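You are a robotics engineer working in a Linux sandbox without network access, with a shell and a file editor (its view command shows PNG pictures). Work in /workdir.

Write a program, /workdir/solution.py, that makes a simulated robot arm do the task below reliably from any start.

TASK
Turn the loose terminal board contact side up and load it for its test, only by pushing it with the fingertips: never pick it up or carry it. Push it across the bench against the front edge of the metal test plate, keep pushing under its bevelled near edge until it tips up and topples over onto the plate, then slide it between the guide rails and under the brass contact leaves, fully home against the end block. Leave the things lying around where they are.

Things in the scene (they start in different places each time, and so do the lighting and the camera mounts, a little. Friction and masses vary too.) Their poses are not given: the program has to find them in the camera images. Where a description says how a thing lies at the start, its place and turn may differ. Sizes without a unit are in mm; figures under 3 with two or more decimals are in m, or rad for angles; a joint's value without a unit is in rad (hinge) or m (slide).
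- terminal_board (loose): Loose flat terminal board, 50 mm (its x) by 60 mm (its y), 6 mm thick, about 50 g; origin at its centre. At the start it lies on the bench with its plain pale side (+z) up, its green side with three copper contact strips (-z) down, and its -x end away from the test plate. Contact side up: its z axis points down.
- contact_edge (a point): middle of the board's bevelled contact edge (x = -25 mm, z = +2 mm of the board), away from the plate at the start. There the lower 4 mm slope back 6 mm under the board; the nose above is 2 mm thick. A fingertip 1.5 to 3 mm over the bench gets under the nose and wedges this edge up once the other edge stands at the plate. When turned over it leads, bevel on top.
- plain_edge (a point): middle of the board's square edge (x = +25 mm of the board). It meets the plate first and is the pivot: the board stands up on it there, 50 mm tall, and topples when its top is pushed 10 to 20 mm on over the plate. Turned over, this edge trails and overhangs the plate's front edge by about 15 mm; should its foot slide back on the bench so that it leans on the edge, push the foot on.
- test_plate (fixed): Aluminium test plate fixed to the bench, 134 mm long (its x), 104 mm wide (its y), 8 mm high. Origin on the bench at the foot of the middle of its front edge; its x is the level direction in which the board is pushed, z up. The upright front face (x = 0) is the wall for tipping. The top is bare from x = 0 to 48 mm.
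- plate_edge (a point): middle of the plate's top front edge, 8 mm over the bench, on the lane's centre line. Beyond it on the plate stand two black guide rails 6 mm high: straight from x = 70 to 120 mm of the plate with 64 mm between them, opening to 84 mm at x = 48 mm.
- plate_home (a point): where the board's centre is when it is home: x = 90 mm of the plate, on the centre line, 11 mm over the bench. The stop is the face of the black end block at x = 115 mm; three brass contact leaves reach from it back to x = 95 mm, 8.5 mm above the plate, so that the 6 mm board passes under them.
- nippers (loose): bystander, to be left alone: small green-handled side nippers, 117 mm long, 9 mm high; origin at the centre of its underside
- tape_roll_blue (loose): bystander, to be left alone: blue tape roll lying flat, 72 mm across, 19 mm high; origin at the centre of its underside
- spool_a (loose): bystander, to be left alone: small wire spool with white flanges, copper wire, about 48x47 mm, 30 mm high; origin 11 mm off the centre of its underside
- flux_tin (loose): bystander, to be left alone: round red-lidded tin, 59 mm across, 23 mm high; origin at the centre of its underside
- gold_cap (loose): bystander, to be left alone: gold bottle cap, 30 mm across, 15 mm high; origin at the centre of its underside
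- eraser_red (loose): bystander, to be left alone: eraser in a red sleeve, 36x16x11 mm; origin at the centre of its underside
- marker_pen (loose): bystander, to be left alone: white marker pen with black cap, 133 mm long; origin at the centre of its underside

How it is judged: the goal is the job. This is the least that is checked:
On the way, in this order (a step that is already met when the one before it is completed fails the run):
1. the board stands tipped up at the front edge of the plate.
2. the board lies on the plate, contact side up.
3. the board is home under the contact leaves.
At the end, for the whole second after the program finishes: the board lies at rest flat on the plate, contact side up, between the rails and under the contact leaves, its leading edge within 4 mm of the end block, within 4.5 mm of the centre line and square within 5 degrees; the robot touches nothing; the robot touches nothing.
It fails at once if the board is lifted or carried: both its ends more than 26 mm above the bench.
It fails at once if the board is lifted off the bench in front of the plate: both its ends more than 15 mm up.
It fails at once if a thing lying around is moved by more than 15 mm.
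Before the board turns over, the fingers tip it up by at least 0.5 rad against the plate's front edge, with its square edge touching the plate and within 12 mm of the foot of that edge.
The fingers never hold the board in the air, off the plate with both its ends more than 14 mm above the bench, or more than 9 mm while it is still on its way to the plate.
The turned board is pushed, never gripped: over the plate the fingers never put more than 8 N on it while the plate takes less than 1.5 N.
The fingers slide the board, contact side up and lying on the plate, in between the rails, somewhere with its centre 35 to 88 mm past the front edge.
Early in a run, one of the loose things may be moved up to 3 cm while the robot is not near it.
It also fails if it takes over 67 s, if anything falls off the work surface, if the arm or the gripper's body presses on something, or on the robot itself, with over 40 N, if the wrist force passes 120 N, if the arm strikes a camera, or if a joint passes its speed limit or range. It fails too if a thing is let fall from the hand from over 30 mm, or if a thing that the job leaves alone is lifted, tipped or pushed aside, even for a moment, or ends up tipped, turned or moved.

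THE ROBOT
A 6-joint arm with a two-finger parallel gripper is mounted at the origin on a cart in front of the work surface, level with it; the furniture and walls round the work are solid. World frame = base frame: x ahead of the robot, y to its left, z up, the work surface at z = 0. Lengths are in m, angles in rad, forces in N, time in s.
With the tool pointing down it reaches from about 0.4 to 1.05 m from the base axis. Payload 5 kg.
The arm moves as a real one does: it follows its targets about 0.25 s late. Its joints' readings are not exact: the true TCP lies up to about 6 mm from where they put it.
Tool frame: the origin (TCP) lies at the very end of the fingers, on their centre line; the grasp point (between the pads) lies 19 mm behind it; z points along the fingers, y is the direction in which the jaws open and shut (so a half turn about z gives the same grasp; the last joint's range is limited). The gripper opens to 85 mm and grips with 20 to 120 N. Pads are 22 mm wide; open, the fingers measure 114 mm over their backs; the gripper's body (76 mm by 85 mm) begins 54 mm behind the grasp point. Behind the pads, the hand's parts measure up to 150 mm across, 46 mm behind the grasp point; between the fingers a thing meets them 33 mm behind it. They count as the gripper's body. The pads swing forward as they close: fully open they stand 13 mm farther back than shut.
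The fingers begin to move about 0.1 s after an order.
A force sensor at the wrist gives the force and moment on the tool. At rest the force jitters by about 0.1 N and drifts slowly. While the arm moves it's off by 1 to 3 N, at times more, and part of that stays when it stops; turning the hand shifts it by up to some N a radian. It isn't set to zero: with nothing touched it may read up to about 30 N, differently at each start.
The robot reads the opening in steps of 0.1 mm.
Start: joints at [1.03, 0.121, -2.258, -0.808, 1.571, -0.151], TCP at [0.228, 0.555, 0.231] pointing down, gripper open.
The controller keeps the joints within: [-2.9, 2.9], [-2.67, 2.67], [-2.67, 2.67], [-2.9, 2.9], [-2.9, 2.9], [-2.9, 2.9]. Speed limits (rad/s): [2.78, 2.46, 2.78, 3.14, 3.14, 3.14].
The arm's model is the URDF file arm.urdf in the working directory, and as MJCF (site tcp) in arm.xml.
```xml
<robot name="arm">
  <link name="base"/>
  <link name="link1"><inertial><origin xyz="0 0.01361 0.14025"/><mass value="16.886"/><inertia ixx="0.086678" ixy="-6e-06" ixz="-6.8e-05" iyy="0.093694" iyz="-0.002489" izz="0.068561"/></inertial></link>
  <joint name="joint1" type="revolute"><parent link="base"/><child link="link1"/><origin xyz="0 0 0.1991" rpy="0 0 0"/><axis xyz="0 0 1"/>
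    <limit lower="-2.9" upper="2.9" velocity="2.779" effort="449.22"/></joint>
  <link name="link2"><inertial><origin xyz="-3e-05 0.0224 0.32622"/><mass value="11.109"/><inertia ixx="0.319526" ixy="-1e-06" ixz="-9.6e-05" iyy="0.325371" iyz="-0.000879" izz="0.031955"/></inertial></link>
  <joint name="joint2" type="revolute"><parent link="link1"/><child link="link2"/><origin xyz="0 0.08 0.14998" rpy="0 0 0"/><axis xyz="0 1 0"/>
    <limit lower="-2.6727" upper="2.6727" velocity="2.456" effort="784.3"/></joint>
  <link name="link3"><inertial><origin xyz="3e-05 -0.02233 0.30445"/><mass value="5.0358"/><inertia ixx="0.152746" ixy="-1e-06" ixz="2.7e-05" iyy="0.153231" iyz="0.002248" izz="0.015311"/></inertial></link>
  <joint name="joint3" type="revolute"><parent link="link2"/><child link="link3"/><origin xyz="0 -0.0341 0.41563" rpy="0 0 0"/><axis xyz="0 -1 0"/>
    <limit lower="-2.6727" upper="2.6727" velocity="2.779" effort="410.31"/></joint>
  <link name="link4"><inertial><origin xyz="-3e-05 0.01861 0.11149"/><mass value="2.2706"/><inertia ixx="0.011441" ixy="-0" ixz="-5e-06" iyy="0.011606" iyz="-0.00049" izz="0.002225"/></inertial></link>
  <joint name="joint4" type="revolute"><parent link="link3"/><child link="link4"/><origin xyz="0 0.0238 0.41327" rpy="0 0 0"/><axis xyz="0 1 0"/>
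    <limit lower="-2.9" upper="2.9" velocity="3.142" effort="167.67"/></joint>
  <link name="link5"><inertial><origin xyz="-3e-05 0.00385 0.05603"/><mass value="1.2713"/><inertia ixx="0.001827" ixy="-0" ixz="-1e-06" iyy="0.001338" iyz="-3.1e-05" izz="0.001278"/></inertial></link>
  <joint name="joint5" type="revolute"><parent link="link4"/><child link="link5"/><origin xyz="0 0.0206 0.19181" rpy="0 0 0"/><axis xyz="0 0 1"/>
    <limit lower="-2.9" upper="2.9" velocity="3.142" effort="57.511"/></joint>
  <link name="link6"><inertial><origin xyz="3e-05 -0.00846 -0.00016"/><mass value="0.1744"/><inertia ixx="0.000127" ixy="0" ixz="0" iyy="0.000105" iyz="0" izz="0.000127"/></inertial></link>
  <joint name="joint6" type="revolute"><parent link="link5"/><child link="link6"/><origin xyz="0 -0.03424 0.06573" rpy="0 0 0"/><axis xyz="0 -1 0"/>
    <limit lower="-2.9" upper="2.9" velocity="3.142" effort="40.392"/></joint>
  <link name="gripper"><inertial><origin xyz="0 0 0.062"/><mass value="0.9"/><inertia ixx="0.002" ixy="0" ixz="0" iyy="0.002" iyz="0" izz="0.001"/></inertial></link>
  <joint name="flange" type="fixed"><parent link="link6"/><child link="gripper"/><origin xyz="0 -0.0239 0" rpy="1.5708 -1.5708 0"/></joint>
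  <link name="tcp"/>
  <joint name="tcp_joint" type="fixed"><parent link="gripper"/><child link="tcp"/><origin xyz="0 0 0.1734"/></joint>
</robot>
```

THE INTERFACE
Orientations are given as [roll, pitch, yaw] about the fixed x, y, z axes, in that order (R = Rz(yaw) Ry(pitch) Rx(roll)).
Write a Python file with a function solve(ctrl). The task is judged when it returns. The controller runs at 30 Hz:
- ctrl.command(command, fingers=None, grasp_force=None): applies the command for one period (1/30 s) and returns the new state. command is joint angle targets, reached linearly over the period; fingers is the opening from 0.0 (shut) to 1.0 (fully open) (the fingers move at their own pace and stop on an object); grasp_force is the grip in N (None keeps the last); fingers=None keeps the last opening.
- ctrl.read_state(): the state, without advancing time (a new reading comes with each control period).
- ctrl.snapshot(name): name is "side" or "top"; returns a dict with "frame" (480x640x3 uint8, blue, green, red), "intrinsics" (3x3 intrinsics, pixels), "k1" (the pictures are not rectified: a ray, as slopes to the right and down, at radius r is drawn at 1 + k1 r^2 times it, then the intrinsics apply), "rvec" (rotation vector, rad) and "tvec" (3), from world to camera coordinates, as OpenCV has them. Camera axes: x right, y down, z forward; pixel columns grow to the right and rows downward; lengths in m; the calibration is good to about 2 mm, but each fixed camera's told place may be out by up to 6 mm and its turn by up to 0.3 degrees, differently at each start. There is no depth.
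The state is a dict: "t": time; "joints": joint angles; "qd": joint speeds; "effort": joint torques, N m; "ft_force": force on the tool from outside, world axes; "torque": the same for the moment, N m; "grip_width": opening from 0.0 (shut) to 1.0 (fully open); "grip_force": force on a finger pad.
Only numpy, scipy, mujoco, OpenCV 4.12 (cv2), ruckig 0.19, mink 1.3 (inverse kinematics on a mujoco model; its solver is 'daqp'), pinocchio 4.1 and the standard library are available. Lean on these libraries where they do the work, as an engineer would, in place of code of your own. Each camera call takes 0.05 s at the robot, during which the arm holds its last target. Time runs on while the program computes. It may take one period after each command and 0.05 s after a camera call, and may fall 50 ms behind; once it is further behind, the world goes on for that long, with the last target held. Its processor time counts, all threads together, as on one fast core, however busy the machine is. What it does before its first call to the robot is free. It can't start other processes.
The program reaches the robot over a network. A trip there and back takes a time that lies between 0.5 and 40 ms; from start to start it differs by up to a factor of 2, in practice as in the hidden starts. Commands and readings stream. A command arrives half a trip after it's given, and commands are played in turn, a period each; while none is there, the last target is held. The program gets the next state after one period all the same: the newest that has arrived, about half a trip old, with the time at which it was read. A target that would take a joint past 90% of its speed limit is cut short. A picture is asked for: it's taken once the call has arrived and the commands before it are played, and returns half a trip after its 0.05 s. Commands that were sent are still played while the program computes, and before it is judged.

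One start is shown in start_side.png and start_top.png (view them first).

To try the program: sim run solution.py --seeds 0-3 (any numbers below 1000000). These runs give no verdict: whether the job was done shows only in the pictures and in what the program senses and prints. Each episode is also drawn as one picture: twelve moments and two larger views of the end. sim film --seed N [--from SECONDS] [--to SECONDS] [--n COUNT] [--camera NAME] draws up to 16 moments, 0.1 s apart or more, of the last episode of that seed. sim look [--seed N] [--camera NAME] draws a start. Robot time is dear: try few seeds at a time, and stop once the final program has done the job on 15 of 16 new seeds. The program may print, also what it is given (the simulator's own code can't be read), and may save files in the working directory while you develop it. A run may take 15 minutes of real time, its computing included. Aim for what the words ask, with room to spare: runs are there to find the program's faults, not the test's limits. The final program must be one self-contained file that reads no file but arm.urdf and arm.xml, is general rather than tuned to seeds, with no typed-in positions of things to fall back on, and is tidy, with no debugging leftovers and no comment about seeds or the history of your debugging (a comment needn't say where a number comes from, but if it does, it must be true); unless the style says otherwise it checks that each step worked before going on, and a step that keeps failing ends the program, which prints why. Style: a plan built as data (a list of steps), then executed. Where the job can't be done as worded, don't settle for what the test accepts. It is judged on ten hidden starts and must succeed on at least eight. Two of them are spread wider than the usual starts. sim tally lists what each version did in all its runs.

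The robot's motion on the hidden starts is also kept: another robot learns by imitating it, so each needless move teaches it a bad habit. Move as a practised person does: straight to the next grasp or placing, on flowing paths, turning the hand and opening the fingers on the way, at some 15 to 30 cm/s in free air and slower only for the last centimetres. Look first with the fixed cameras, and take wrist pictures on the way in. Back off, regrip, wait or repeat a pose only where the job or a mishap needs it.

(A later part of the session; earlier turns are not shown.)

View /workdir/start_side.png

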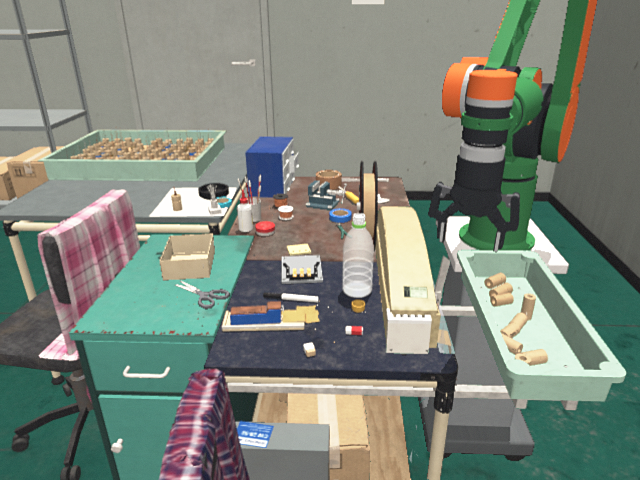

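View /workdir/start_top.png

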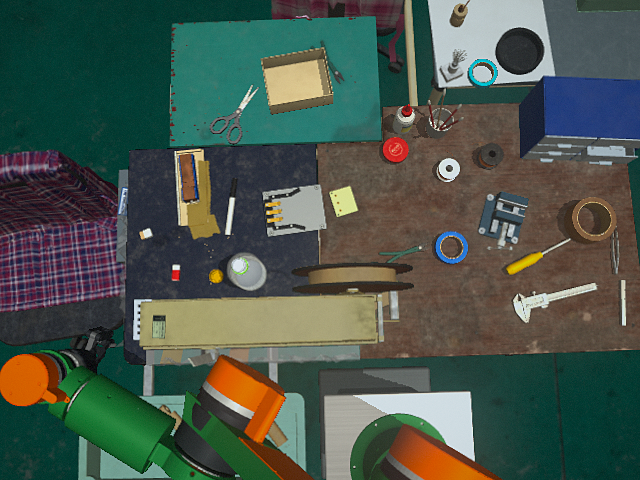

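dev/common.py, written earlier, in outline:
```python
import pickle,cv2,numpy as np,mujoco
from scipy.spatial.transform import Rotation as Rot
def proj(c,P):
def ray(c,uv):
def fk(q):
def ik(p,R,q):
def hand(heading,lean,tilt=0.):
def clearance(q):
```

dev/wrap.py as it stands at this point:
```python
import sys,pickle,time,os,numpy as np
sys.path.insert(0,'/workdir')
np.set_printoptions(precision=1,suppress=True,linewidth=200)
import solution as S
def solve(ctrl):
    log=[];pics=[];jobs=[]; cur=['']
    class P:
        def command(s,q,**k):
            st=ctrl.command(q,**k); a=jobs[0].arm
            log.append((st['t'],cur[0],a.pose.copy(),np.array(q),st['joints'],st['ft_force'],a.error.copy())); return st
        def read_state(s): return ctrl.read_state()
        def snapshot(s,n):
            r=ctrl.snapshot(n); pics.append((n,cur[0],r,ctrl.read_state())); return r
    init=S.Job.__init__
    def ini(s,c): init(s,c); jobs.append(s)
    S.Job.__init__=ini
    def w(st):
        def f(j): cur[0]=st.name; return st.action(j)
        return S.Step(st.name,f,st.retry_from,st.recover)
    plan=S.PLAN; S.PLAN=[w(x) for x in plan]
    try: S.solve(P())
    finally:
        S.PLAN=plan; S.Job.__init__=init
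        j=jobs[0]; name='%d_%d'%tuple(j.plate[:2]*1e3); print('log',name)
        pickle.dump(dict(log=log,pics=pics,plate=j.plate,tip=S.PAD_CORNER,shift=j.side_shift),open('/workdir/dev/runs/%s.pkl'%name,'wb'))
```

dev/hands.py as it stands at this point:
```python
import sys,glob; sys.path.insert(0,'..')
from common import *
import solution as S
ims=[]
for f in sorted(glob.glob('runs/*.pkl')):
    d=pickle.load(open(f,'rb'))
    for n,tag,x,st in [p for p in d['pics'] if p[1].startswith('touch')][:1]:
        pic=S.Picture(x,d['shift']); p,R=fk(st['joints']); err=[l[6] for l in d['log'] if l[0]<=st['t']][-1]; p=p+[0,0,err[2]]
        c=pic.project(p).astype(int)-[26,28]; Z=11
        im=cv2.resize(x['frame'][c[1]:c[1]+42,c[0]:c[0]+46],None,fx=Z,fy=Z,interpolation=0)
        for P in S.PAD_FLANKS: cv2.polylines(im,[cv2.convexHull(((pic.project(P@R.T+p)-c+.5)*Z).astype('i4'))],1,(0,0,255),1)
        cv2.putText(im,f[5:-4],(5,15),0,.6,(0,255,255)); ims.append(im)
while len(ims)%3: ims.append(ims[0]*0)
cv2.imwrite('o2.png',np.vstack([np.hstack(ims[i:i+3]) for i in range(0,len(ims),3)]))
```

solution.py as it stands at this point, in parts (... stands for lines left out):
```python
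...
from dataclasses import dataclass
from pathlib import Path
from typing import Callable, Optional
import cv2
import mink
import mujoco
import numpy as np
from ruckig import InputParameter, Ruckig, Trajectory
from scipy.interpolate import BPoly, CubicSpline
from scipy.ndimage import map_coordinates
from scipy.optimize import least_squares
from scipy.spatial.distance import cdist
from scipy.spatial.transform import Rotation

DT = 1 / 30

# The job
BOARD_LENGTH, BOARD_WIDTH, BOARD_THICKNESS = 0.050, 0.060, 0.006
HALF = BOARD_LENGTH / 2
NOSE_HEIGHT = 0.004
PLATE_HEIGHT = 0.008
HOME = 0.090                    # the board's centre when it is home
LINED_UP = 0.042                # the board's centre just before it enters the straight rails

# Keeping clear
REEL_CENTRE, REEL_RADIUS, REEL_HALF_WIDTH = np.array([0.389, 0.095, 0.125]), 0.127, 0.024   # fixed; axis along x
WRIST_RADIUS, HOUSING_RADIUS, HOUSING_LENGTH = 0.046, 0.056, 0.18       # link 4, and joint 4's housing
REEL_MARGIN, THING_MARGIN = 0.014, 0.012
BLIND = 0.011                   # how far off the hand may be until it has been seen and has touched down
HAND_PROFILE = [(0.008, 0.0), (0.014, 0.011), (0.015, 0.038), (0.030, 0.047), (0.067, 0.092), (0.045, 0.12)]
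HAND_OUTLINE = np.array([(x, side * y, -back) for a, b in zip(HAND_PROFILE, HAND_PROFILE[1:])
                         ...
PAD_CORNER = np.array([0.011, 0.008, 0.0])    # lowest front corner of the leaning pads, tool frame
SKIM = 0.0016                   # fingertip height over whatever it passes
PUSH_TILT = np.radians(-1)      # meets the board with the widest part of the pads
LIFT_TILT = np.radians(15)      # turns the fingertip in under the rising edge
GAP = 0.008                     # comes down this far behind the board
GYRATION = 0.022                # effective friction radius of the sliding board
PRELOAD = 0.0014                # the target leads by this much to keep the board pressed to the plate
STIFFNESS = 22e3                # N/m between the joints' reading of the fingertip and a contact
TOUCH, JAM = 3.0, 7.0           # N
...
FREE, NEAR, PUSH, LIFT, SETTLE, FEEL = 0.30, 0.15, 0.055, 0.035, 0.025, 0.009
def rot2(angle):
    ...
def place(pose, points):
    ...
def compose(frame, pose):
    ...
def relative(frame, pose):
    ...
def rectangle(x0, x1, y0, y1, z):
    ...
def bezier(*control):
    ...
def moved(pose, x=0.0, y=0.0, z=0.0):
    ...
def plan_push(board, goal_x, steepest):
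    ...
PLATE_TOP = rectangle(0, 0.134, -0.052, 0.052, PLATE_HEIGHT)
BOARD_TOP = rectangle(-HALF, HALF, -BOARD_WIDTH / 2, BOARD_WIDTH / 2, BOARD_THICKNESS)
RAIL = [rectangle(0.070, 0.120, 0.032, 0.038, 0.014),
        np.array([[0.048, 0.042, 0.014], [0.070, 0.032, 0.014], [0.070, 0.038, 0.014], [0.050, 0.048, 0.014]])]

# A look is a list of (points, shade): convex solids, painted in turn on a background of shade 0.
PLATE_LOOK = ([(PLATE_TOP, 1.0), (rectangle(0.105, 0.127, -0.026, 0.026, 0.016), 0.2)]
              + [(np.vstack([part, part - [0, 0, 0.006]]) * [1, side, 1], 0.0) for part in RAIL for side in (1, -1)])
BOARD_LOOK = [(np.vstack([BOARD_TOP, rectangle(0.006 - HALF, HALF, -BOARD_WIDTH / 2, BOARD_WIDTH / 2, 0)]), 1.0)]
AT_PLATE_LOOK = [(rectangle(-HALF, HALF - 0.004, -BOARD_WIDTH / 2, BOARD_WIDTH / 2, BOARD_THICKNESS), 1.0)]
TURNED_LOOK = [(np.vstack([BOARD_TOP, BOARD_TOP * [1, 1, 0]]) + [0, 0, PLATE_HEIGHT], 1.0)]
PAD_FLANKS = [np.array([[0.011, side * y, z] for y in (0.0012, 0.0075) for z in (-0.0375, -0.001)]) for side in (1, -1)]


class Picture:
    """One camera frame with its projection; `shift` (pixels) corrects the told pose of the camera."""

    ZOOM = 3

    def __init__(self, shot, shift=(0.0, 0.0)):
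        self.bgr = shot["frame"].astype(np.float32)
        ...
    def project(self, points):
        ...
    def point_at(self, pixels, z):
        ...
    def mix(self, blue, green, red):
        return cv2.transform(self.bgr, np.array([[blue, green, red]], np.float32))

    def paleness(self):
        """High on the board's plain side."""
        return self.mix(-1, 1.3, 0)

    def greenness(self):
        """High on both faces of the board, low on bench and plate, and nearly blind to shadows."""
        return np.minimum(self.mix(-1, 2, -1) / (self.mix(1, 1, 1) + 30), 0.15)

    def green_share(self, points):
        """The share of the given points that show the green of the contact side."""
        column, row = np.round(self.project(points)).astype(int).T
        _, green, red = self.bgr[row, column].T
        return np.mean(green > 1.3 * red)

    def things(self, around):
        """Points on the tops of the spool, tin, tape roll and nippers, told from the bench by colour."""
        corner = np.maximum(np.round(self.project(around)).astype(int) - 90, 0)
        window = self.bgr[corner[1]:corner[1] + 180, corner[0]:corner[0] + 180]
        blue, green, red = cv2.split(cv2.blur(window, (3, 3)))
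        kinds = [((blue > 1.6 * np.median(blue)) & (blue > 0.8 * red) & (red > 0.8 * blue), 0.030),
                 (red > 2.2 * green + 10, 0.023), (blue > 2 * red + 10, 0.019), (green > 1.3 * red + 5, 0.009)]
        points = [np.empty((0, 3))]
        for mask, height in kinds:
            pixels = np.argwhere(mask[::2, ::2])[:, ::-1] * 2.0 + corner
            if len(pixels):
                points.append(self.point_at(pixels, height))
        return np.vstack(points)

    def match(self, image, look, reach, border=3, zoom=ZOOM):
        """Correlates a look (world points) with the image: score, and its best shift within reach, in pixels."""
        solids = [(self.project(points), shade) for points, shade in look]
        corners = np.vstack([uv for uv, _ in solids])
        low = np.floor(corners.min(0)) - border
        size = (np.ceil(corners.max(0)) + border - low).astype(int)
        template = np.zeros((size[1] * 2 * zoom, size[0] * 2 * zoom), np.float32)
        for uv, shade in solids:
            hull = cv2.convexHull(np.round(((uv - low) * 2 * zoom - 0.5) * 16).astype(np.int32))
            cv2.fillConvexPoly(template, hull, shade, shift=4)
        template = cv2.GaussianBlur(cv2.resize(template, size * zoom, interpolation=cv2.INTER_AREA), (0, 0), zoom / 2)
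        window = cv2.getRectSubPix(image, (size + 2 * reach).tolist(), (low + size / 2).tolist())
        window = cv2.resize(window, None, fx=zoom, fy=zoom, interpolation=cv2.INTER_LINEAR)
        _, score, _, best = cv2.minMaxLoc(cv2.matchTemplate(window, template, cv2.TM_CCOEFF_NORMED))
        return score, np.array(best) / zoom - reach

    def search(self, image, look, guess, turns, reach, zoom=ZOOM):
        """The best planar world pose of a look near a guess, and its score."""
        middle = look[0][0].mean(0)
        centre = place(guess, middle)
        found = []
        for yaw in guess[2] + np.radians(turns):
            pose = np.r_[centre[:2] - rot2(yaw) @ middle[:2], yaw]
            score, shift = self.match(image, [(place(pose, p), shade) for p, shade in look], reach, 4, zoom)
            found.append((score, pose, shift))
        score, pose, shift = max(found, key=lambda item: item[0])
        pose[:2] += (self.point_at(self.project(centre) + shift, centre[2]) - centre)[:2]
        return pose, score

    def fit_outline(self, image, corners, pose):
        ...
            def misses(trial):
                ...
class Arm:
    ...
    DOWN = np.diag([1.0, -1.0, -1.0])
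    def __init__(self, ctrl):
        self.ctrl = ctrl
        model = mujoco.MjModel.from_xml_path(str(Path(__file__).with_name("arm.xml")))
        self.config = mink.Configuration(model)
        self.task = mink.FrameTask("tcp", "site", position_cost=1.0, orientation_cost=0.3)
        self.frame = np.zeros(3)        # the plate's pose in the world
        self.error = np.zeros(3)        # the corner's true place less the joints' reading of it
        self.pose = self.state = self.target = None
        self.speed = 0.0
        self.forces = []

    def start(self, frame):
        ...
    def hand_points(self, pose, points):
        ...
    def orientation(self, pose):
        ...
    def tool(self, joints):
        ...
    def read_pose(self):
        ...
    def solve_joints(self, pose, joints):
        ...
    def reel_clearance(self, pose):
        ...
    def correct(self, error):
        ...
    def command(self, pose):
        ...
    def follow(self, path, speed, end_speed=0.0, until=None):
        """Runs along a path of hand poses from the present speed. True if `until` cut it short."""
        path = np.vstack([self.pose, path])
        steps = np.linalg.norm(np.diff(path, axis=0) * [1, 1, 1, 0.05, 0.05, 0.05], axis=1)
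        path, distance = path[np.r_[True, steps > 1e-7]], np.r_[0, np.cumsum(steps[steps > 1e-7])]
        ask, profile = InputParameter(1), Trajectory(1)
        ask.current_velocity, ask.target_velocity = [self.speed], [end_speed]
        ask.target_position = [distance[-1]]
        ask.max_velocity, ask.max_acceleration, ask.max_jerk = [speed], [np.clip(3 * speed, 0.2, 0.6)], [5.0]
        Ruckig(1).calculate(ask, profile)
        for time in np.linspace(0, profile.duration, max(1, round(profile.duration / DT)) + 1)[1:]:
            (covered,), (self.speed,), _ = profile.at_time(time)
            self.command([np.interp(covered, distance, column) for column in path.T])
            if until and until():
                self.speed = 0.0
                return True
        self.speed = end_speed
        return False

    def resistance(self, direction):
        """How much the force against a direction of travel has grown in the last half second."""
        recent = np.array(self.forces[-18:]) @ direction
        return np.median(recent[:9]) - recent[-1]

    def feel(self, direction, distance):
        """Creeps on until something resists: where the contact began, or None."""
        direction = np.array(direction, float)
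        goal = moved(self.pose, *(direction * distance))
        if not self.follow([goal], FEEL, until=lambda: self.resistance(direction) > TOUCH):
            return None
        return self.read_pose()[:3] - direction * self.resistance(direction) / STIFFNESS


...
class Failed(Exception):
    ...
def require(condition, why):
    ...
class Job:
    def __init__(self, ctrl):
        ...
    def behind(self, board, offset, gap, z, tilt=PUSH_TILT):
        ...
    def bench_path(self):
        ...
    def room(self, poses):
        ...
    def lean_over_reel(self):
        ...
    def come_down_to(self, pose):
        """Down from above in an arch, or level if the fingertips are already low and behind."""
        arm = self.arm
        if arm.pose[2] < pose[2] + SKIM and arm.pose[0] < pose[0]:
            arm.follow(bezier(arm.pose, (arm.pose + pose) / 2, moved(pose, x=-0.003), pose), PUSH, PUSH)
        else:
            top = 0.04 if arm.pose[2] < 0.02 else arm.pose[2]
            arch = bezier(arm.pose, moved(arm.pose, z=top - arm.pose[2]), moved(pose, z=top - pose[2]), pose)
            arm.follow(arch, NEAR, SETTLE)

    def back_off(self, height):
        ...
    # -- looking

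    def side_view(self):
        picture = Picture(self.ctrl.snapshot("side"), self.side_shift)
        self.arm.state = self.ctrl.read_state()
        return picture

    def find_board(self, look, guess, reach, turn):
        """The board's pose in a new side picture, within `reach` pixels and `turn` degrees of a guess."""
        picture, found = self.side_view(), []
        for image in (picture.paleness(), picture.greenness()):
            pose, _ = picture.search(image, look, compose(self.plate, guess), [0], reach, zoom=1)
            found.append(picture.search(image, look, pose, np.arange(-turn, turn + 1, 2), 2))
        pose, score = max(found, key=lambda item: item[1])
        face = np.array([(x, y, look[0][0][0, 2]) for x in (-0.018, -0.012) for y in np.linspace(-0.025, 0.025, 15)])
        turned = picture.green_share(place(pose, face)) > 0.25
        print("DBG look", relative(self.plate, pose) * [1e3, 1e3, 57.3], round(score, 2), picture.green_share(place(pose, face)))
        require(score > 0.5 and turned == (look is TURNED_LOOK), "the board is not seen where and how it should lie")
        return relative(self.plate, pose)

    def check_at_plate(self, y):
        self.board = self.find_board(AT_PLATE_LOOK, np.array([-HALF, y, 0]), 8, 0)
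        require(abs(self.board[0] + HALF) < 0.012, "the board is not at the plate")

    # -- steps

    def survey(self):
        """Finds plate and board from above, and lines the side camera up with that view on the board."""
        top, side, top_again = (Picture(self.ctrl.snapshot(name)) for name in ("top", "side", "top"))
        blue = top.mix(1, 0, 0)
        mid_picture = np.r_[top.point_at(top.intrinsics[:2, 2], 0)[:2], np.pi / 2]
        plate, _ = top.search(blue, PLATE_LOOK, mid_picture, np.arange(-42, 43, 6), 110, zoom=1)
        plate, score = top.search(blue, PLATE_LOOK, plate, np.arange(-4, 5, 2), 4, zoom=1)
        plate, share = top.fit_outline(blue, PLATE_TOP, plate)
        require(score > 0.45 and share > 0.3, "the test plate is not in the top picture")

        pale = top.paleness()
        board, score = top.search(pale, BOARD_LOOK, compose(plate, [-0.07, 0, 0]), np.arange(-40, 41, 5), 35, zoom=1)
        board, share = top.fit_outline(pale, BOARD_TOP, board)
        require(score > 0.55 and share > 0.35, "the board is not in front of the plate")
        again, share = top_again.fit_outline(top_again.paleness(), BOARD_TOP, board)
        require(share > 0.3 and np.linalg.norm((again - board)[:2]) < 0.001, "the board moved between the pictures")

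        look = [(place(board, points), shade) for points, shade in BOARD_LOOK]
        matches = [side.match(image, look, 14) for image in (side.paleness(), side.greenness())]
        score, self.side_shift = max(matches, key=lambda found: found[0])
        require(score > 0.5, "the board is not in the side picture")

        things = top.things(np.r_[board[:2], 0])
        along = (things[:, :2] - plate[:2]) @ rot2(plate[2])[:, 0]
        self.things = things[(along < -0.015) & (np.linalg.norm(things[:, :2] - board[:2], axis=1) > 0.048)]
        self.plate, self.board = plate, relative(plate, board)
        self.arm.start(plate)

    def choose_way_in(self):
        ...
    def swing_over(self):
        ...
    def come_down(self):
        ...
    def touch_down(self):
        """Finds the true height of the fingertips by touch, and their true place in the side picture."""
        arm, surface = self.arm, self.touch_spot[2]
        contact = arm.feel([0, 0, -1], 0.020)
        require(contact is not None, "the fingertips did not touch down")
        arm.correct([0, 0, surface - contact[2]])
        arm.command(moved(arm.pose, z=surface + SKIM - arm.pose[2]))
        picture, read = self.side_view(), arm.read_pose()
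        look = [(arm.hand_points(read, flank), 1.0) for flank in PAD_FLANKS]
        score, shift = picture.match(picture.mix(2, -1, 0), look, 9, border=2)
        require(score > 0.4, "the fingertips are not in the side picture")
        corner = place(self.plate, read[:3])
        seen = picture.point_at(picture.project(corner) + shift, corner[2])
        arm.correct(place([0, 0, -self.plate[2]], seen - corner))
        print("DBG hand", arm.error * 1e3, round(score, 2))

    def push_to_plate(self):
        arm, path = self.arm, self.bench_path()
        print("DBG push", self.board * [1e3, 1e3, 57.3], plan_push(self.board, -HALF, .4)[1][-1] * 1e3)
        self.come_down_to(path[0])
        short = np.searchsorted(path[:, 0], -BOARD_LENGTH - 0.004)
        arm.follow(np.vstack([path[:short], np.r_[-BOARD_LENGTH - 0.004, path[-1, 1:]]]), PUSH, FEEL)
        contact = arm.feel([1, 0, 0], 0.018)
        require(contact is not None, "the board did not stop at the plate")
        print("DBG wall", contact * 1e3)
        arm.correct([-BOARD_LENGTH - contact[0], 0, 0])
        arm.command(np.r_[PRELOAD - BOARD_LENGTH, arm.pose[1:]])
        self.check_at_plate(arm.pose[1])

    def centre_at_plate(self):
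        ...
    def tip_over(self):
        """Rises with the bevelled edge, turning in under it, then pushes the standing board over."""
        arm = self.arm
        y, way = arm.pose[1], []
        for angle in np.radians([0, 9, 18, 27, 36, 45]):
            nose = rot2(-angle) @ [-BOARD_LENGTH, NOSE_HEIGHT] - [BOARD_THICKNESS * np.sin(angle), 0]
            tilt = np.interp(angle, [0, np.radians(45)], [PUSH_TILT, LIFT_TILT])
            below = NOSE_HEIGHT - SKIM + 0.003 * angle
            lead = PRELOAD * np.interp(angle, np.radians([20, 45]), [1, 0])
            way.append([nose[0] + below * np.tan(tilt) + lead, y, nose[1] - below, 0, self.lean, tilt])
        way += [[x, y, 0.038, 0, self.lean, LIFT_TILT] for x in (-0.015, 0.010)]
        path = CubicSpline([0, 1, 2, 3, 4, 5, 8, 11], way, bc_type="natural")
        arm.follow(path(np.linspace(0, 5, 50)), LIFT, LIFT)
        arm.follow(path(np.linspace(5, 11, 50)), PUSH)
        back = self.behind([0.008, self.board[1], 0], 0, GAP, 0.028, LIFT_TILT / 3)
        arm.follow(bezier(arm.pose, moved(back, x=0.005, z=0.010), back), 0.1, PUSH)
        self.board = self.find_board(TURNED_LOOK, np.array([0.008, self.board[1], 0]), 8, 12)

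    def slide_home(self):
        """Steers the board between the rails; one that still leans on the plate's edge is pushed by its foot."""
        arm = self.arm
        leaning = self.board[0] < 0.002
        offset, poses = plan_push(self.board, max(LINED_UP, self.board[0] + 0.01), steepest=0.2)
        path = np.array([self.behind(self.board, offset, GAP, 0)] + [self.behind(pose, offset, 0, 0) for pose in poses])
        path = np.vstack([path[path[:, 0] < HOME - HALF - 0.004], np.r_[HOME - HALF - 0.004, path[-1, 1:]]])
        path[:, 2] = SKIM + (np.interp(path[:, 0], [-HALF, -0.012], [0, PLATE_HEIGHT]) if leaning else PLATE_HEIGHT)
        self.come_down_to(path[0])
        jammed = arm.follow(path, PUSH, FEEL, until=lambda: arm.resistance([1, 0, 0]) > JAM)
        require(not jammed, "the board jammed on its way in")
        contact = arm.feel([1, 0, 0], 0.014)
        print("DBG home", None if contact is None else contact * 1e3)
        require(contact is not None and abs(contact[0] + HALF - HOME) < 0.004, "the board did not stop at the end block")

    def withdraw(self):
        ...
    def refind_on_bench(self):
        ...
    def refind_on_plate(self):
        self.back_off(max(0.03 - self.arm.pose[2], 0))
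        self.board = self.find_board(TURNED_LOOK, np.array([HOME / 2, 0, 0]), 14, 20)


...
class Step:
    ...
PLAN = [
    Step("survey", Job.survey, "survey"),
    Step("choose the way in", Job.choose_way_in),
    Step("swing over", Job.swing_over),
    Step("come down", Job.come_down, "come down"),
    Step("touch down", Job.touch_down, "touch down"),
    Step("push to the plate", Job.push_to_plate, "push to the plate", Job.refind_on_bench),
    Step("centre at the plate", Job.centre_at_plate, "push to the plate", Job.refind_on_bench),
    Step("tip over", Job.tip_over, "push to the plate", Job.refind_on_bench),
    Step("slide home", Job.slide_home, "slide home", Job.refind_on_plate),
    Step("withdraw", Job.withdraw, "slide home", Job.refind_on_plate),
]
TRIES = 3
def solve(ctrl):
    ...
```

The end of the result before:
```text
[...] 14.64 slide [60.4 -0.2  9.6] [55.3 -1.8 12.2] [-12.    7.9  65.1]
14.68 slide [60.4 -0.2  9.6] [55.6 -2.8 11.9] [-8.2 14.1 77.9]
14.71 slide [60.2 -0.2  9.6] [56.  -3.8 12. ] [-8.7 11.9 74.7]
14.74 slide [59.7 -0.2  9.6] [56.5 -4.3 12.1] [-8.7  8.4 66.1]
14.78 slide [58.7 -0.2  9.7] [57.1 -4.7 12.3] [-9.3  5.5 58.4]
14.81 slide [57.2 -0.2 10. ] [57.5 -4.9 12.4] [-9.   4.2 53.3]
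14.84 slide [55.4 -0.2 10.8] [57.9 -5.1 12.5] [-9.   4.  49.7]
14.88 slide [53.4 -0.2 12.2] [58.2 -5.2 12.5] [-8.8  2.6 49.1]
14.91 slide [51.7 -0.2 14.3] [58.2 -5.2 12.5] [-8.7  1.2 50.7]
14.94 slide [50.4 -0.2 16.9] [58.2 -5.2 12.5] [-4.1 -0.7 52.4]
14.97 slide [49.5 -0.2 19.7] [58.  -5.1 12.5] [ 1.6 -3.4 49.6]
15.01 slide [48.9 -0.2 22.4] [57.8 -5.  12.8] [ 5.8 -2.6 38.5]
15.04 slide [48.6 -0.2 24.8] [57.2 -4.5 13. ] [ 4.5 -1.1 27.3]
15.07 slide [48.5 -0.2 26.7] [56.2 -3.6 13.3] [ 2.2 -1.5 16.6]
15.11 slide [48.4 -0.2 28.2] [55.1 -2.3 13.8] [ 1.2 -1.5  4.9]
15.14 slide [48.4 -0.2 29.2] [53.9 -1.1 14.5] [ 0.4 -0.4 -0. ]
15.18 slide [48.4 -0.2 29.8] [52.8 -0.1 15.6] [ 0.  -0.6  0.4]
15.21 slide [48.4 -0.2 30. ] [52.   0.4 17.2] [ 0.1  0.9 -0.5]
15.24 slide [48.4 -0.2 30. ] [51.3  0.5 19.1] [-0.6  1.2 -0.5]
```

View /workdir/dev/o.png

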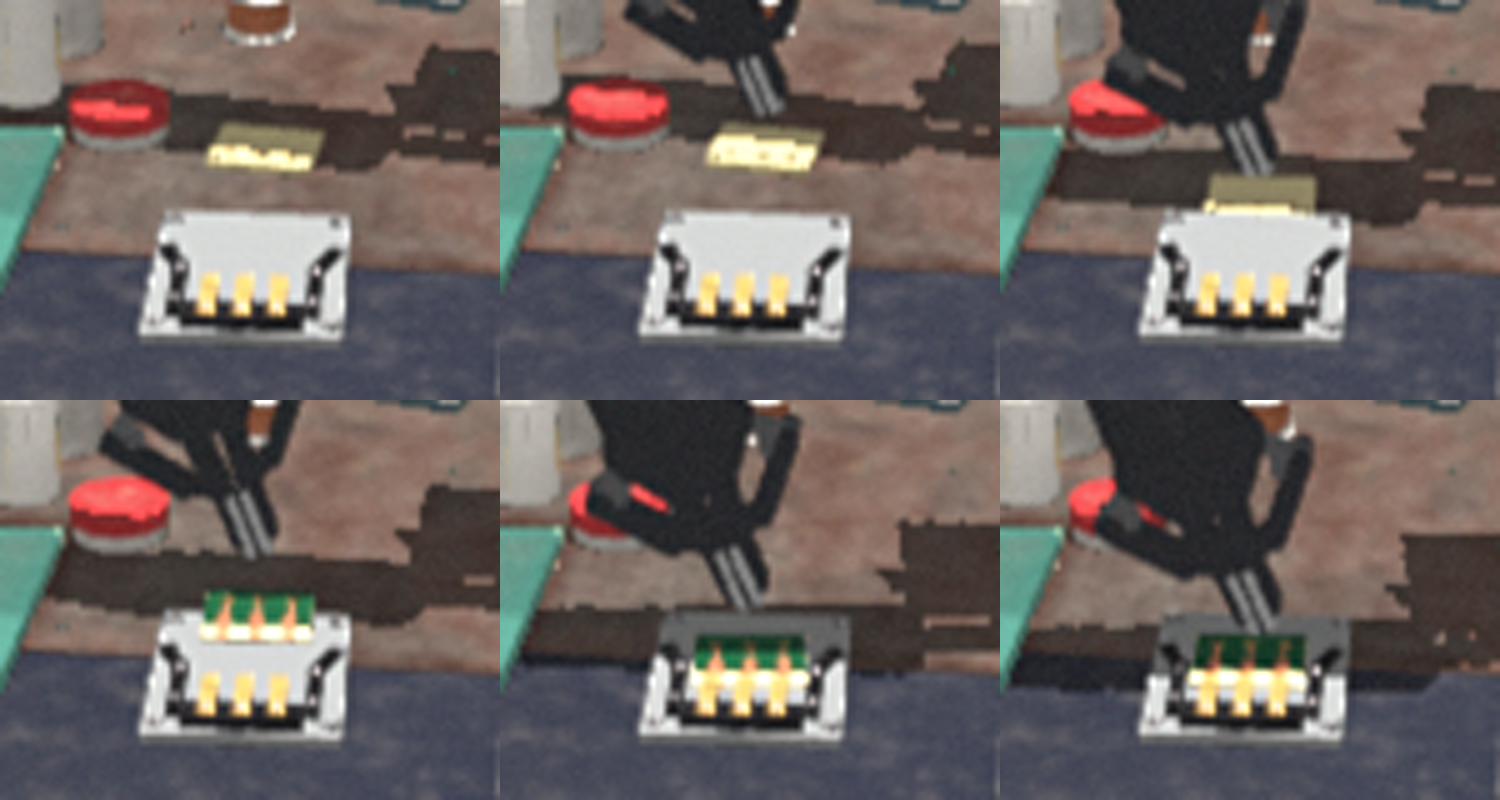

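```bash
cd /workdir; python3 - <<'E'
s=open('solution.py').read()
def rep(a,b):
    global s
    assert a in s,a
    s=s.replace(a,b)
a=s.index('    def match(self'); b=s.index('    def search(')
s=s[:a]+'''    def match(self, image, look, reach, zoom=ZOOM, surround=True):
        """Correlates a look (world points) with the image: score, and its best shift within reach, in pixels.

        Without `surround` only what the look's solids cover is compared.
        """
        solids = [(self.project(points), shade) for points, shade in look]
        corners = np.vstack([uv for uv, _ in solids])
        low = np.floor(corners.min(0)) - 4
        size = (np.ceil(corners.max(0)) + 4 - low).astype(int)
        canvas = np.zeros((size[1] * 2 * zoom, size[0] * 2 * zoom, 2), np.float32)
        for uv, shade in solids:
            hull = cv2.convexHull(np.round(((uv - low) * 2 * zoom - 0.5) * 16).astype(np.int32))
            cv2.fillConvexPoly(canvas, hull, (shade, 1), shift=4)
        template, cover = cv2.split(cv2.resize(canvas, size * zoom, interpolation=cv2.INTER_AREA))
        template = cv2.GaussianBlur(template, (0, 0), zoom / 2)
        window = cv2.getRectSubPix(image, (size + 2 * np.array(reach)).tolist(), (low + size / 2).tolist())
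        window = cv2.resize(window, None, fx=zoom, fy=zoom, interpolation=cv2.INTER_LINEAR)
        scores = cv2.matchTemplate(window, template, cv2.TM_CCOEFF_NORMED, mask=None if surround else cover)
        _, score, _, best = cv2.minMaxLoc(scores)
        return score, np.array(best) / zoom - reach

'''+s[b:]
rep("reach, 4, zoom)","reach, zoom)")
open('solution.py','w').write(s)
E
cd dev; cat > t4.py <<'E'
import sys,glob; sys.path.insert(0,'..')
from common import *
import solution as S
np.set_printoptions(precision=1,suppress=True,linewidth=200)
def strip(x,y0,y1,z0,z1): return np.array([[x,y,-z] for y in (y0,y1) for z in (z0,z1)])
truth={'542_102':1.3,'614_45':2.3,'592_115':-5.5,'567_27':-.4}
for w,tipin,x in ((.012,.003,.008),(.011,.001,.011),(.012,.006,.011),(.012,-.004,.011)):
  look=[(strip(x,-w,w,.010,.048),0.),(strip(.011,-.006,.006,tipin,.03),0. if tipin>0 else .3),(strip(.011,-.002,.002,max(tipin,0),.03),0.)]+[(strip(.011,s*.0012,s*.0075,max(tipin,0),.0375),1.) for s in (1,-1)]
  print(w,tipin)
  for f in sorted(glob.glob('runs/*.pkl')):
    d=pickle.load(open(f,'rb'))
    n,tag,sh,st=[p for p in d['pics'] if p[1].startswith('touch')][0]
    pic=S.Picture(sh,d['shift']); p,R=fk(st['joints']); err=[l[6] for l in d['log'] if l[0]<=st['t']][-1]; p=p+[0,0,err[2]]
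    out=[]
    for im in (pic.mix(1,1,1),np.log(pic.mix(1,1,1)+20)):
        sc,shift=pic.match(im,[(P@R.T+p,v) for P,v in look],(7,4),zoom=5,surround=False)
        c=p+R@S.PAD_CORNER; e=S.place([0,0,-d['plate'][2]],pic.point_at(pic.project(c)+shift,c[2])-c)*1e3; out+=[sc*100,*e[:2]]
    print('  ',f[5:-4],np.array(out),truth.get(f[5:-4]))
ims=[]
for f in sorted(glob.glob('runs/*.pkl'))[1:]:
    d=pickle.load(open(f,'rb')); n,tag,sh,st=[p for p in d['pics'] if p[1].startswith('tip')][0]
    pic=S.Picture(sh,d['shift']); X,Y=np.meshgrid(np.arange(-.04,.06,.00025),np.arange(.05,-.05,-.00025))
    uv=pic.project(S.place(d['plate'],np.stack([X,Y,X*0+.014],-1))).astype('f4'); ims.append(cv2.remap(sh['frame'],uv[...,0],uv[...,1],cv2.INTER_CUBIC))
im=cv2.imread('../pics/film_16_0.png')[675+180:675+240,280:350]
cv2.imwrite('o.png',np.vstack([np.hstack(ims),cv2.copyMakeBorder(cv2.resize(im,None,fx=8,fy=8,interpolation=cv2.INTER_CUBIC),0,0,0,1600-560,0)]))
E
python3 t4.py
```

View /workdir/dev/o.png

```text
0.012 0.003
   524_22 [93.   1.7 -1.1 92.3  1.7 -1.1] None
   542_102 [94.3  3.6 -7.  94.   3.6 -7. ] 1.3
   567_27 [95.8  1.6  4.1 94.8  0.5  3.2] -0.4
   592_115 [95.2 -2.7 -3.8 94.  -2.7 -3.8] -5.5
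   614_45 [94.4  3.1 -6.9 93.9  3.1 -6.9] 2.3
0.011 0.001
   524_22 [89.8  3.2 -0.2 88.7  1.7 -1.1] None
   542_102 [92.7  3.6 -7.  92.9  3.6 -7. ] 1.3
   567_27 [95.   1.6  4.1 93.8  0.5  3.2] -0.4
   592_115 [94.7 -2.7 -3.8 93.6 -2.7 -3.8] -5.5
   614_45 [92.3  3.1 -6.9 92.4  1.8 -8. ] 2.3
0.012 0.006
   524_22 [87.3  3.2 -0.2 85.6  3.2 -0.2] None
   542_102 [94.1  4.8 -6.  93.7  3.6 -7. ] 1.3
   567_27 [94.4  1.6  4.1 92.8  1.6  4.1] -0.4
   592_115 [93.8 -2.7 -3.8 92.3 -2.7 -3.8] -5.5
   614_45 [93.7  4.5 -6.5 92.8  4.5 -6.5] 2.3
0.012 -0.004
   524_22 [85.7  0.1 -1.3 84.6  0.1 -1.3] None
   542_102 [91.6  1.1 -8.5 91.9  2.5 -8. ] 1.3
   567_27 [92.2  1.6  4.1 90.5  0.5  3.2] -0.4
   592_115 [93.9 -4.1 -3.9 92.7 -4.1 -3.9] -5.5
   614_45 [90.9  0.4 -8.4 90.9  0.4 -8.4] 2.3
```

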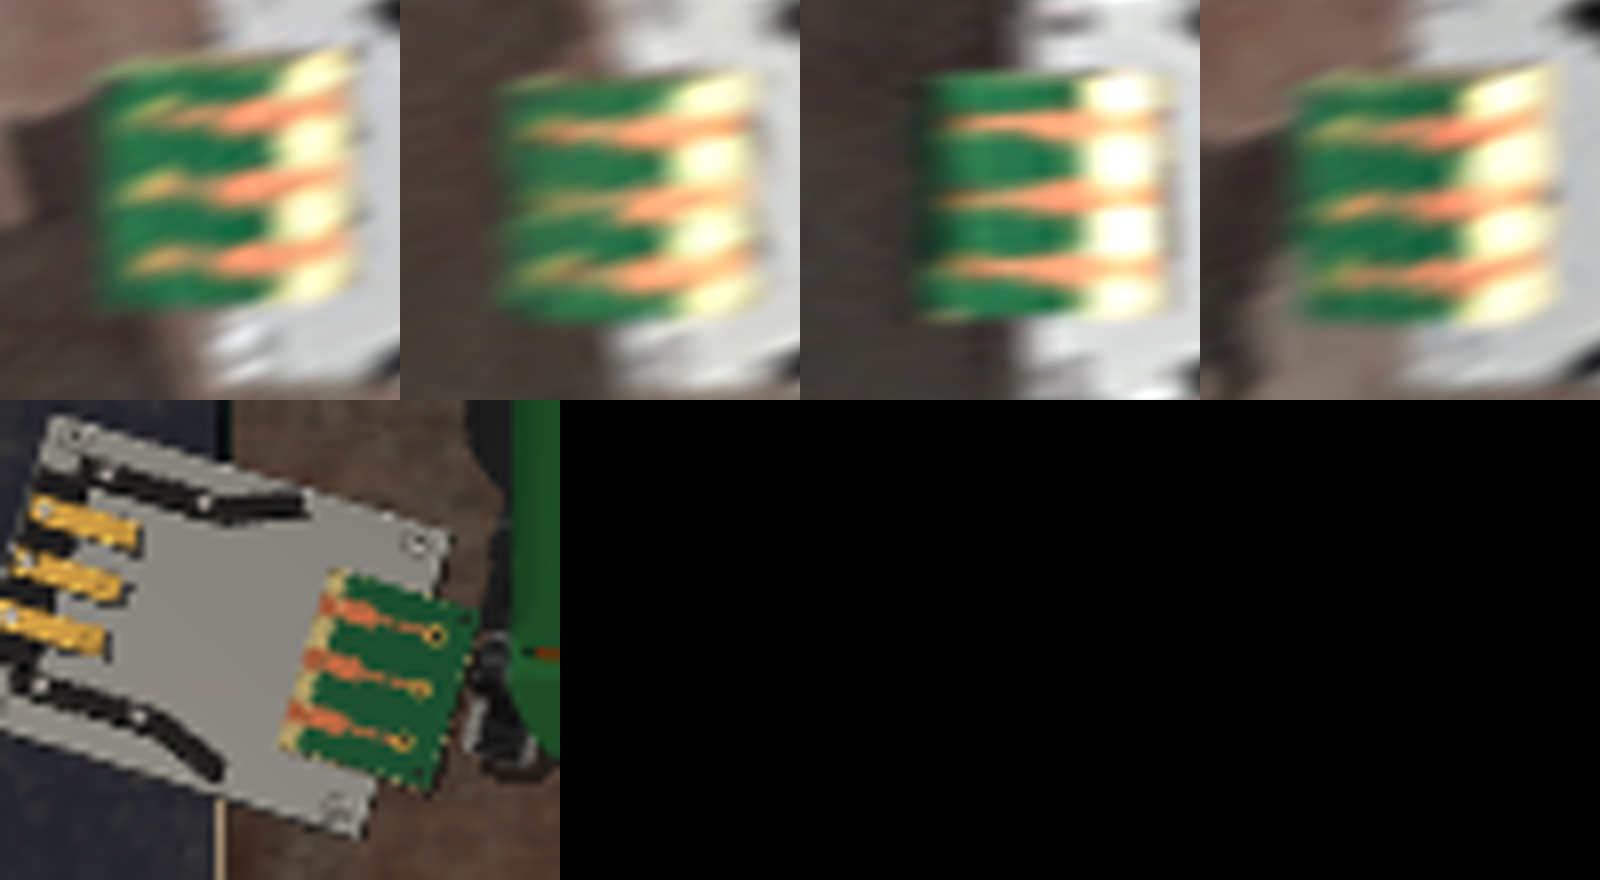

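```bash
cd /workdir; python3 - <<'E'
s=open('solution.py').read()
def rep(a,b):
    global s
    assert a in s,a
    s=s.replace(a,b)
a=s.index('TURNED_LOOK ='); b=s.index('class Picture')
s=s[:a]+'''TURNED_LOOK = ([(rectangle(-HALF, HALF - 0.006, -BOARD_WIDTH / 2, BOARD_WIDTH / 2, 0.014), 1.0)]
               + [(rectangle(x, HALF - 0.006, y - half, y + half, 0.014), 0.0)
                  for y in (-0.018, 0, 0.018) for x, half in ((-0.016, 0.001), (0.005, 0.0035))])
# In the tool frame, seen from ahead: the black fingers and, on them, the pale flanks of the two pads.
FINGER_LOOK = [(np.array([[x, y, -back] for y in across for back in along]), shade) for x, across, along, shade in (
    (0.008, (-0.012, 0.012), (0.010, 0.047), 0.0), (0.011, (-0.002, 0.002), (0.003, 0.030), 0.0),
    (0.011, (0.0012, 0.0075), (0.003, 0.0367), 1.0), (0.011, (-0.0075, -0.0012), (0.003, 0.0367), 1.0))]


'''+s[b:]
a=s.index('    def greenness('); b=s.index('    def things(')
s=s[:a]+'''    def tint(self):
        """High on the board's plain side too; less sharp, but nearly blind to shadows."""
        return np.minimum(self.mix(-1, 2, -1) / (self.mix(1, 1, 1) + 30), 0.15)

    def greenness(self):
        """High on the board's contact side."""
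        return np.clip(self.mix(0, 1, -1) / (self.mix(1, 1, 1) + 30), 0, 0.25)

'''+s[b:]
rep("(side.paleness(), side.greenness())","(side.paleness(), side.tint())")
a=s.index('    def find_board('); b=s.index('    def check_at_plate(')
s=s[:a]+'''    def find_board(self, look, guess, reach, turn):
        """The board's pose in a new side picture, within `reach` pixels and `turn` degrees of a guess."""
        picture, found = self.side_view(), []
        green = picture.greenness()
        for image in [green] if look is TURNED_LOOK else [picture.paleness(), picture.tint()]:
            pose, _ = picture.search(image, look, compose(self.plate, guess), [0], reach, zoom=1)
            found.append(picture.search(image, look, pose, np.arange(-turn, turn + 1, 2), 2))
        pose, score = max(found, key=lambda item: item[1])
        middle = picture.project(place(pose, look[0][0].mean(0)))
        turned = cv2.getRectSubPix(green, (15, 3), middle.tolist()).mean() > 0.06
        print("DBG look", relative(self.plate, pose) * [1e3, 1e3, 57.3], round(score, 2), round(cv2.getRectSubPix(green, (15, 3), middle.tolist()).mean(),3))
        require(score > 0.5 and turned == (look is TURNED_LOOK), "the board is not seen where and how it should lie")
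        return relative(self.plate, pose)

'''+s[b:]
rep('''        look = [(arm.hand_points(read, flank), 1.0) for flank in PAD_FLANKS]
        score, shift = picture.match(picture.mix(2, -1, 0), look, 9, border=2)
        require(score > 0.4,''','''        look = [(arm.hand_points(read, points), shade) for points, shade in FINGER_LOOK]
        score, shift = picture.match(picture.mix(1, 1, 1), look, (8, 4), zoom=5, surround=False)
        require(score > 0.65,''')
rep('''        """Runs along a path of hand poses from the present speed. True if `until` cut it short."""
''','''        """Runs along a path of hand poses from the present speed.

        If `until` cuts it short, the target is drawn back to where the hand is, and True is returned.
        """
''')
rep('''                self.speed = 0.0
                return True
''','''                self.speed, self.pose[:3] = 0.0, self.read_pose()[:3]
                return True
''')
rep('''    def feel(self''','''    def jammed(self):
        return max(self.resistance([1, 0, 0]), self.resistance([0, 0, -1])) > JAM

    def feel(self''')
rep('''            arm.follow(arch, NEAR, SETTLE)
''','''            require(not arm.follow(arch, NEAR, SETTLE, arm.jammed), "the fingertips came down on something")
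''')
rep('''        arm.follow(np.vstack([path[:short], np.r_[-BOARD_LENGTH - 0.004, path[-1, 1:]]]), PUSH, FEEL)
        contact = arm.feel([1, 0, 0], 0.018)
''','''        path = np.vstack([path[:short], np.r_[-BOARD_LENGTH - 0.004, path[-1, 1:]]])
        stopped = arm.follow(path, PUSH, FEEL, lambda: arm.resistance([1, 0, 0]) > JAM)
        require(not stopped, "the board stopped short of the plate")
        contact = arm.feel([1, 0, 0], 0.016)
''')
rep("arm.command(np.r_[PRELOAD - BOARD_LENGTH, arm.pose[1:]])","arm.command(np.r_[PRELOAD - BOARD_LENGTH, path[-1, 1:]])")
a=s.index('        y, way = arm.pose[1], []'); b=s.index('    def slide_home(')
s=s[:a]+'''        y, way = arm.pose[1], []
        for degrees, lead in ((0, 1), (15, 1), (30, 0.7), (45, 0.3), (60, 0.3), (75, 1.2)):
            angle, tilt = np.radians(degrees), np.interp(degrees, [0, 50], [PUSH_TILT, LIFT_TILT])
            below_nose = rot2(min(angle + tilt, BEVEL)) @ [0, SKIM - NOSE_HEIGHT]
            on_board = np.array([lead * PRELOAD - BOARD_LENGTH, NOSE_HEIGHT]) + below_nose
            x, z = rot2(-angle) @ on_board - [BOARD_THICKNESS * np.sin(angle), 0]
            way.append([x, y, z, 0, self.lean, tilt])
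        way.append([0.012, y, 0.043, 0, self.lean, LIFT_TILT])
        path = CubicSpline([0, 1, 2, 3, 4, 5, 7.3], way, bc_type="natural")
        arm.follow(path(np.linspace(0, 3, 40)), LIFT, LIFT)
        arm.follow(path(np.linspace(3, 7.3, 50)), PUSH)
        landing = np.array([0.009, self.board[1], 0])
        back = self.behind(landing, 0, GAP, 0.028, LIFT_TILT / 3)
        arm.follow(bezier(arm.pose, moved(back, x=0.005, z=0.012), back), 0.1, PUSH)
        self.board = self.find_board(TURNED_LOOK, landing, 8, 0)

'''+s[b:]
rep("NOSE_HEIGHT = 0.004","NOSE_HEIGHT = 0.004\nBEVEL = np.arctan2(0.006, 0.004)    # from the vertical")
rep('''        jammed = arm.follow(path, PUSH, FEEL, until=lambda: arm.resistance([1, 0, 0]) > JAM)
        require(not jammed,''','''        require(not arm.follow(path, PUSH, FEEL, arm.jammed),''')
rep("np.array([HOME / 2, 0, 0]), 14, 20)","np.array([HOME / 2, 0, 0]), 14, 12)")
open('solution.py','w').write(s)
E
cd dev; cat > t4.py <<'E'
import sys,glob; sys.path.insert(0,'..')
from common import *
import solution as S
np.set_printoptions(precision=1,suppress=True,linewidth=200)
for f in sorted(glob.glob('runs/*.pkl')):
    d=pickle.load(open(f,'rb')); print(f)
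    for n,tag,sh,st in d['pics']:
      if tag[:3] in('tip','sli','wit'):
        class C:
            def snapshot(s,n): return sh
            def read_state(s): return st
        j=S.Job(C()); j.plate=d['plate']; j.side_shift=d['shift']
        for turn in (0,12):
          print('  ',tag,end=' ')
          try: j.find_board(S.TURNED_LOOK,np.array([.045,0,0]),14,turn)
          except S.Failed as e: pass
E
python3 t4.py
cat > frc.py <<'E'
import sys,glob; sys.path.insert(0,'/workdir/dev'); sys.path.insert(0,'/workdir')
from common import *
import solution as S
for n in sys.argv[1:]:
    d=pickle.load(open(f'/workdir/dev/runs/{n}.pkl','rb')); f0=[x[5] for x in d['log'] if x[1].startswith('come')][-1]; out={}; tip=[]
    for t,tag,pose,qc,q,f,err in d['log']:
        if tag[:3] in('swi','com'): continue
        out[tag[:5]]=max(out.get(tag[:5],0),round(np.linalg.norm(f-f0)))
        if tag[:3]=='tip': tip.append(round(np.linalg.norm(f-f0)))
    print(n,out,'\n    ',*tip[:80:2])
E
cd ..; sim run dev/wrap.py --seeds 2-5 | grep -v drawn; python3 dev/frc.py 614_45 592_115 567_27 524_22
```

```text
runs/524_22.pkl
   tip over DBG look [35.1 34.5  0. ] 0.0 0.0
   tip over DBG look [ 50.8  29.3 -12. ] 0.0 0.0
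   tip over DBG look [128.4  -2.5   0. ] 0.26 0.001
   tip over DBG look [128.5  -3.3   2. ] 0.27 0.001
   tip over DBG look [128.9  -7.9   0. ] 0.25 0.001
   tip over DBG look [126.9  -7.5  -2. ] 0.26 0.0
   tip over DBG look [ 4.4 26.4  0. ] 0.0 0.0
   tip over DBG look [  4.3  25.7 -12. ] 0.0 0.0
   tip over DBG look [126.    1.7   0. ] 0.29 0.0
   tip over DBG look [126.    1.6  -2. ] 0.29 0.0
   tip over DBG look [128.3 -21.9   0. ] 0.32 0.001
   tip over DBG look [128.3 -22.   -2. ] 0.32 0.001
runs/542_102.pkl
   tip over DBG look [7.6 2.7 0. ] 0.95 0.129
   tip over DBG look [7.6 2.7 0. ] 0.95 0.129
runs/567_27.pkl
   tip over DBG look [ 8.  -0.8  0. ] 0.93 0.113
   tip over DBG look [10.5 -1.1  2. ] 0.93 0.108
   withdraw DBG look [89.2  0.3  0. ] 0.85 0.061
   withdraw DBG look [89.2  0.1 -4. ] 0.86 0.061
runs/592_115.pkl
   tip over DBG look [13.1  0.8  0. ] 0.91 0.128
   tip over DBG look [13.1  0.8  0. ] 0.91 0.128
   slide home DBG look [66.2 -0.5  0. ] 0.91 0.136
   slide home DBG look [66.2 -0.3  4. ] 0.92 0.136
   slide home DBG look [64.3 -0.6  0. ] 0.89 0.124
   slide home DBG look [64.3 -0.6  0. ] 0.89 0.124
runs/614_45.pkl
   tip over DBG look [ 7.3 -0.8  0. ] 0.93 0.128
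   tip over DBG look [ 7.3 -0.7  2. ] 0.93 0.128
   withdraw DBG look [87.2  1.   0. ] 0.77 0.051
   withdraw DBG look [87.2  0.8 -4. ] 0.78 0.051
seed 2: ran (20.88 s, 0.07 s of it while the program computed)
  peaks (forces smoothed over 0.04 s; joint_speed as a share of its limit): {'wrist_N': 19.33, 'joint_speed': 0.19}
  printed:
    DBG way 12 [-1. 22.] [-110.2    3.9    0. ]
    DBG look [-65.6   4.3 -10.2] 0.98 0.0
    DBG hand [ 1.7 -7.4  3.5] 0.94
    DBG push [-65.6   4.3 -10.2] [-25.   0.  -0.]
    DBG wall [-50.6  -6.3   1.6]
    DBG look [-22.2   2.    0. ] 0.93 0.0
    DBG look [6.9 1.3 0. ] 0.93 0.127
    'slide home' failed: the board jammed on its way in
    DBG look [55.4  1.6  0. ] 0.93 0.125
    DBG home [64.3 -0.5  9.6]
    DBG look [88.3 -1.6  0. ] 0.84 0.059
    'withdraw' failed: the board is not seen where and how it should lie
    DBG look [87.8 -1.7  2. ] 0.84 0.062
    DBG home [64.2 -5.8  9.2]
    DBG look [88.3 -1.6  0. ] 0.83 0.057
    'withdraw' failed: the board is not seen where and how it should lie
    DBG look [87.8 -1.7  2. ] 0.83 0.059
    Giving up: the board is not seen where and how it should lie
    log 614_45
seed 3: ran (17.7 s, 0.07 s of it while the program computed)
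  peaks (forces smoothed over 0.04 s; joint_speed as a share of its limit): {'wrist_N': 21.32, 'joint_speed': 0.21}
  printed:
    DBG way 12 [-1. 22.] [-135.7   -4.4    0. ]
    DBG look [-86.3  -1.9  -9.8] 0.96 0.0
    DBG hand [-5.5 -4.6  3.6] 0.95
    DBG push [-90.9  -1.2  -7.8] [-25.  -0.  -0.]
    DBG wall [-50.   -7.7   1.6]
    DBG look [-19.1   0.2   0. ] 0.91 0.0
    DBG look [13.1  0.5  0. ] 0.9 0.129
    'slide home' failed: the board jammed on its way in
    DBG look [60.5  0.2  2. ] 0.9 0.134
    DBG home [64.3 -2.1  9.6]
    DBG look [93.7 -1.5  0. ] 0.85 0.073
    The board is home, contact side up.
    log 592_115
seed 4: ran (19.27 s, 0.07 s of it while the program computed)
  peaks (forces smoothed over 0.04 s; joint_speed as a share of its limit): {'wrist_N': 25.78, 'joint_speed': 0.2}
  printed:
    DBG way 12 [-1. 22.] [22.  0.  8.]
    DBG look [-91.4  -2.6  -8.8] 0.98 0.0
    DBG hand [0.5 3.2 3.4] 0.96
    DBG push [-91.4  -2.6  -8.8] [-25.  -0.  -0.]
    'push to the plate' failed: the fingertips came down on something
    DBG look [-89.2  -1.   -8.8] 0.81 0.0
    DBG push [-89.2  -1.   -8.8] [-25.  -0.  -0.]
    DBG wall [-49.1  -8.    1.6]
    DBG look [-19.6  -1.4   0. ] 0.9 0.0
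    DBG look [ 9.  -1.4  0. ] 0.93 0.109
    'slide home' failed: the board jammed on its way in
    DBG look [56.   1.1  2. ] 0.93 0.113
    DBG home [64.2  0.3  9.6]
    DBG look [90.3 -0.9  0. ] 0.86 0.067
    The board is home, contact side up.
    log 567_27
seed 5: ran (16.54 s, 0.06 s of it while the program computed)
  peaks (forces smoothed over 0.04 s; joint_speed as a share of its limit): {'wrist_N': 20.44, 'joint_speed': 0.2}
  printed:
    DBG way 12 [-1. 28.] [-137.1   -3.5    0. ]
    DBG look [-89.9  -0.9  -8.4] 0.95 0.0
    DBG hand [ 1.7 -1.1  3.4] 0.93
    DBG push [-92.3  -2.2 -10.4] [-25.   0.  -0.]
    DBG wall [-47.   -7.5   1.7]
    DBG look [-21.1   1.3   0. ] 0.95 0.0
    DBG look [11.3  0.7  0. ] 0.88 0.125
    DBG home [64.1 -2.4  9.6]
    DBG look [92.2 -1.5  0. ] 0.83 0.065
    The board is home, contact side up.
    log 524_22
4 run
614_45 {'touch': 9, 'push ': 21, 'tip o': 15, 'slide': 13, 'withd': 12} 
     11 11 11 11 14 14 14 13 13 12 11 10 8 8 7 6 6 6 5 4 3 3 2 2 2 2 2 2 1 1 1 1 1 1 1 1 1 0 1 1
592_115 {'touch': 12, 'push ': 22, 'tip o': 16, 'slide': 13, 'withd': 11} 
     13 12 12 12 15 16 15 14 13 11 10 9 8 9 8 8 8 9 6 6 1 1 1 1 1 1 1 1 2 1 2 1 1 2 0 1 1 1 0 0
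567_27 {'touch': 13, 'push ': 29, 'tip o': 16, 'slide': 10, 'withd': 12} 
     12 12 12 12 15 16 13 13 12 11 10 9 9 8 7 7 6 6 5 4 4 3 3 2 2 2 1 2 2 2 2 2 3 2 2 2 2 2 3 2
524_22 {'touch': 11, 'push ': 22, 'tip o': 18, 'slide': 8, 'withd': 12} 
     13 13 13 13 17 17 16 16 15 13 12 12 12 12 11 10 9 7 5 4 3 1 2 3 2 2 2 2 2 1 1 1 1 2 1 1 1 1 1 1
```

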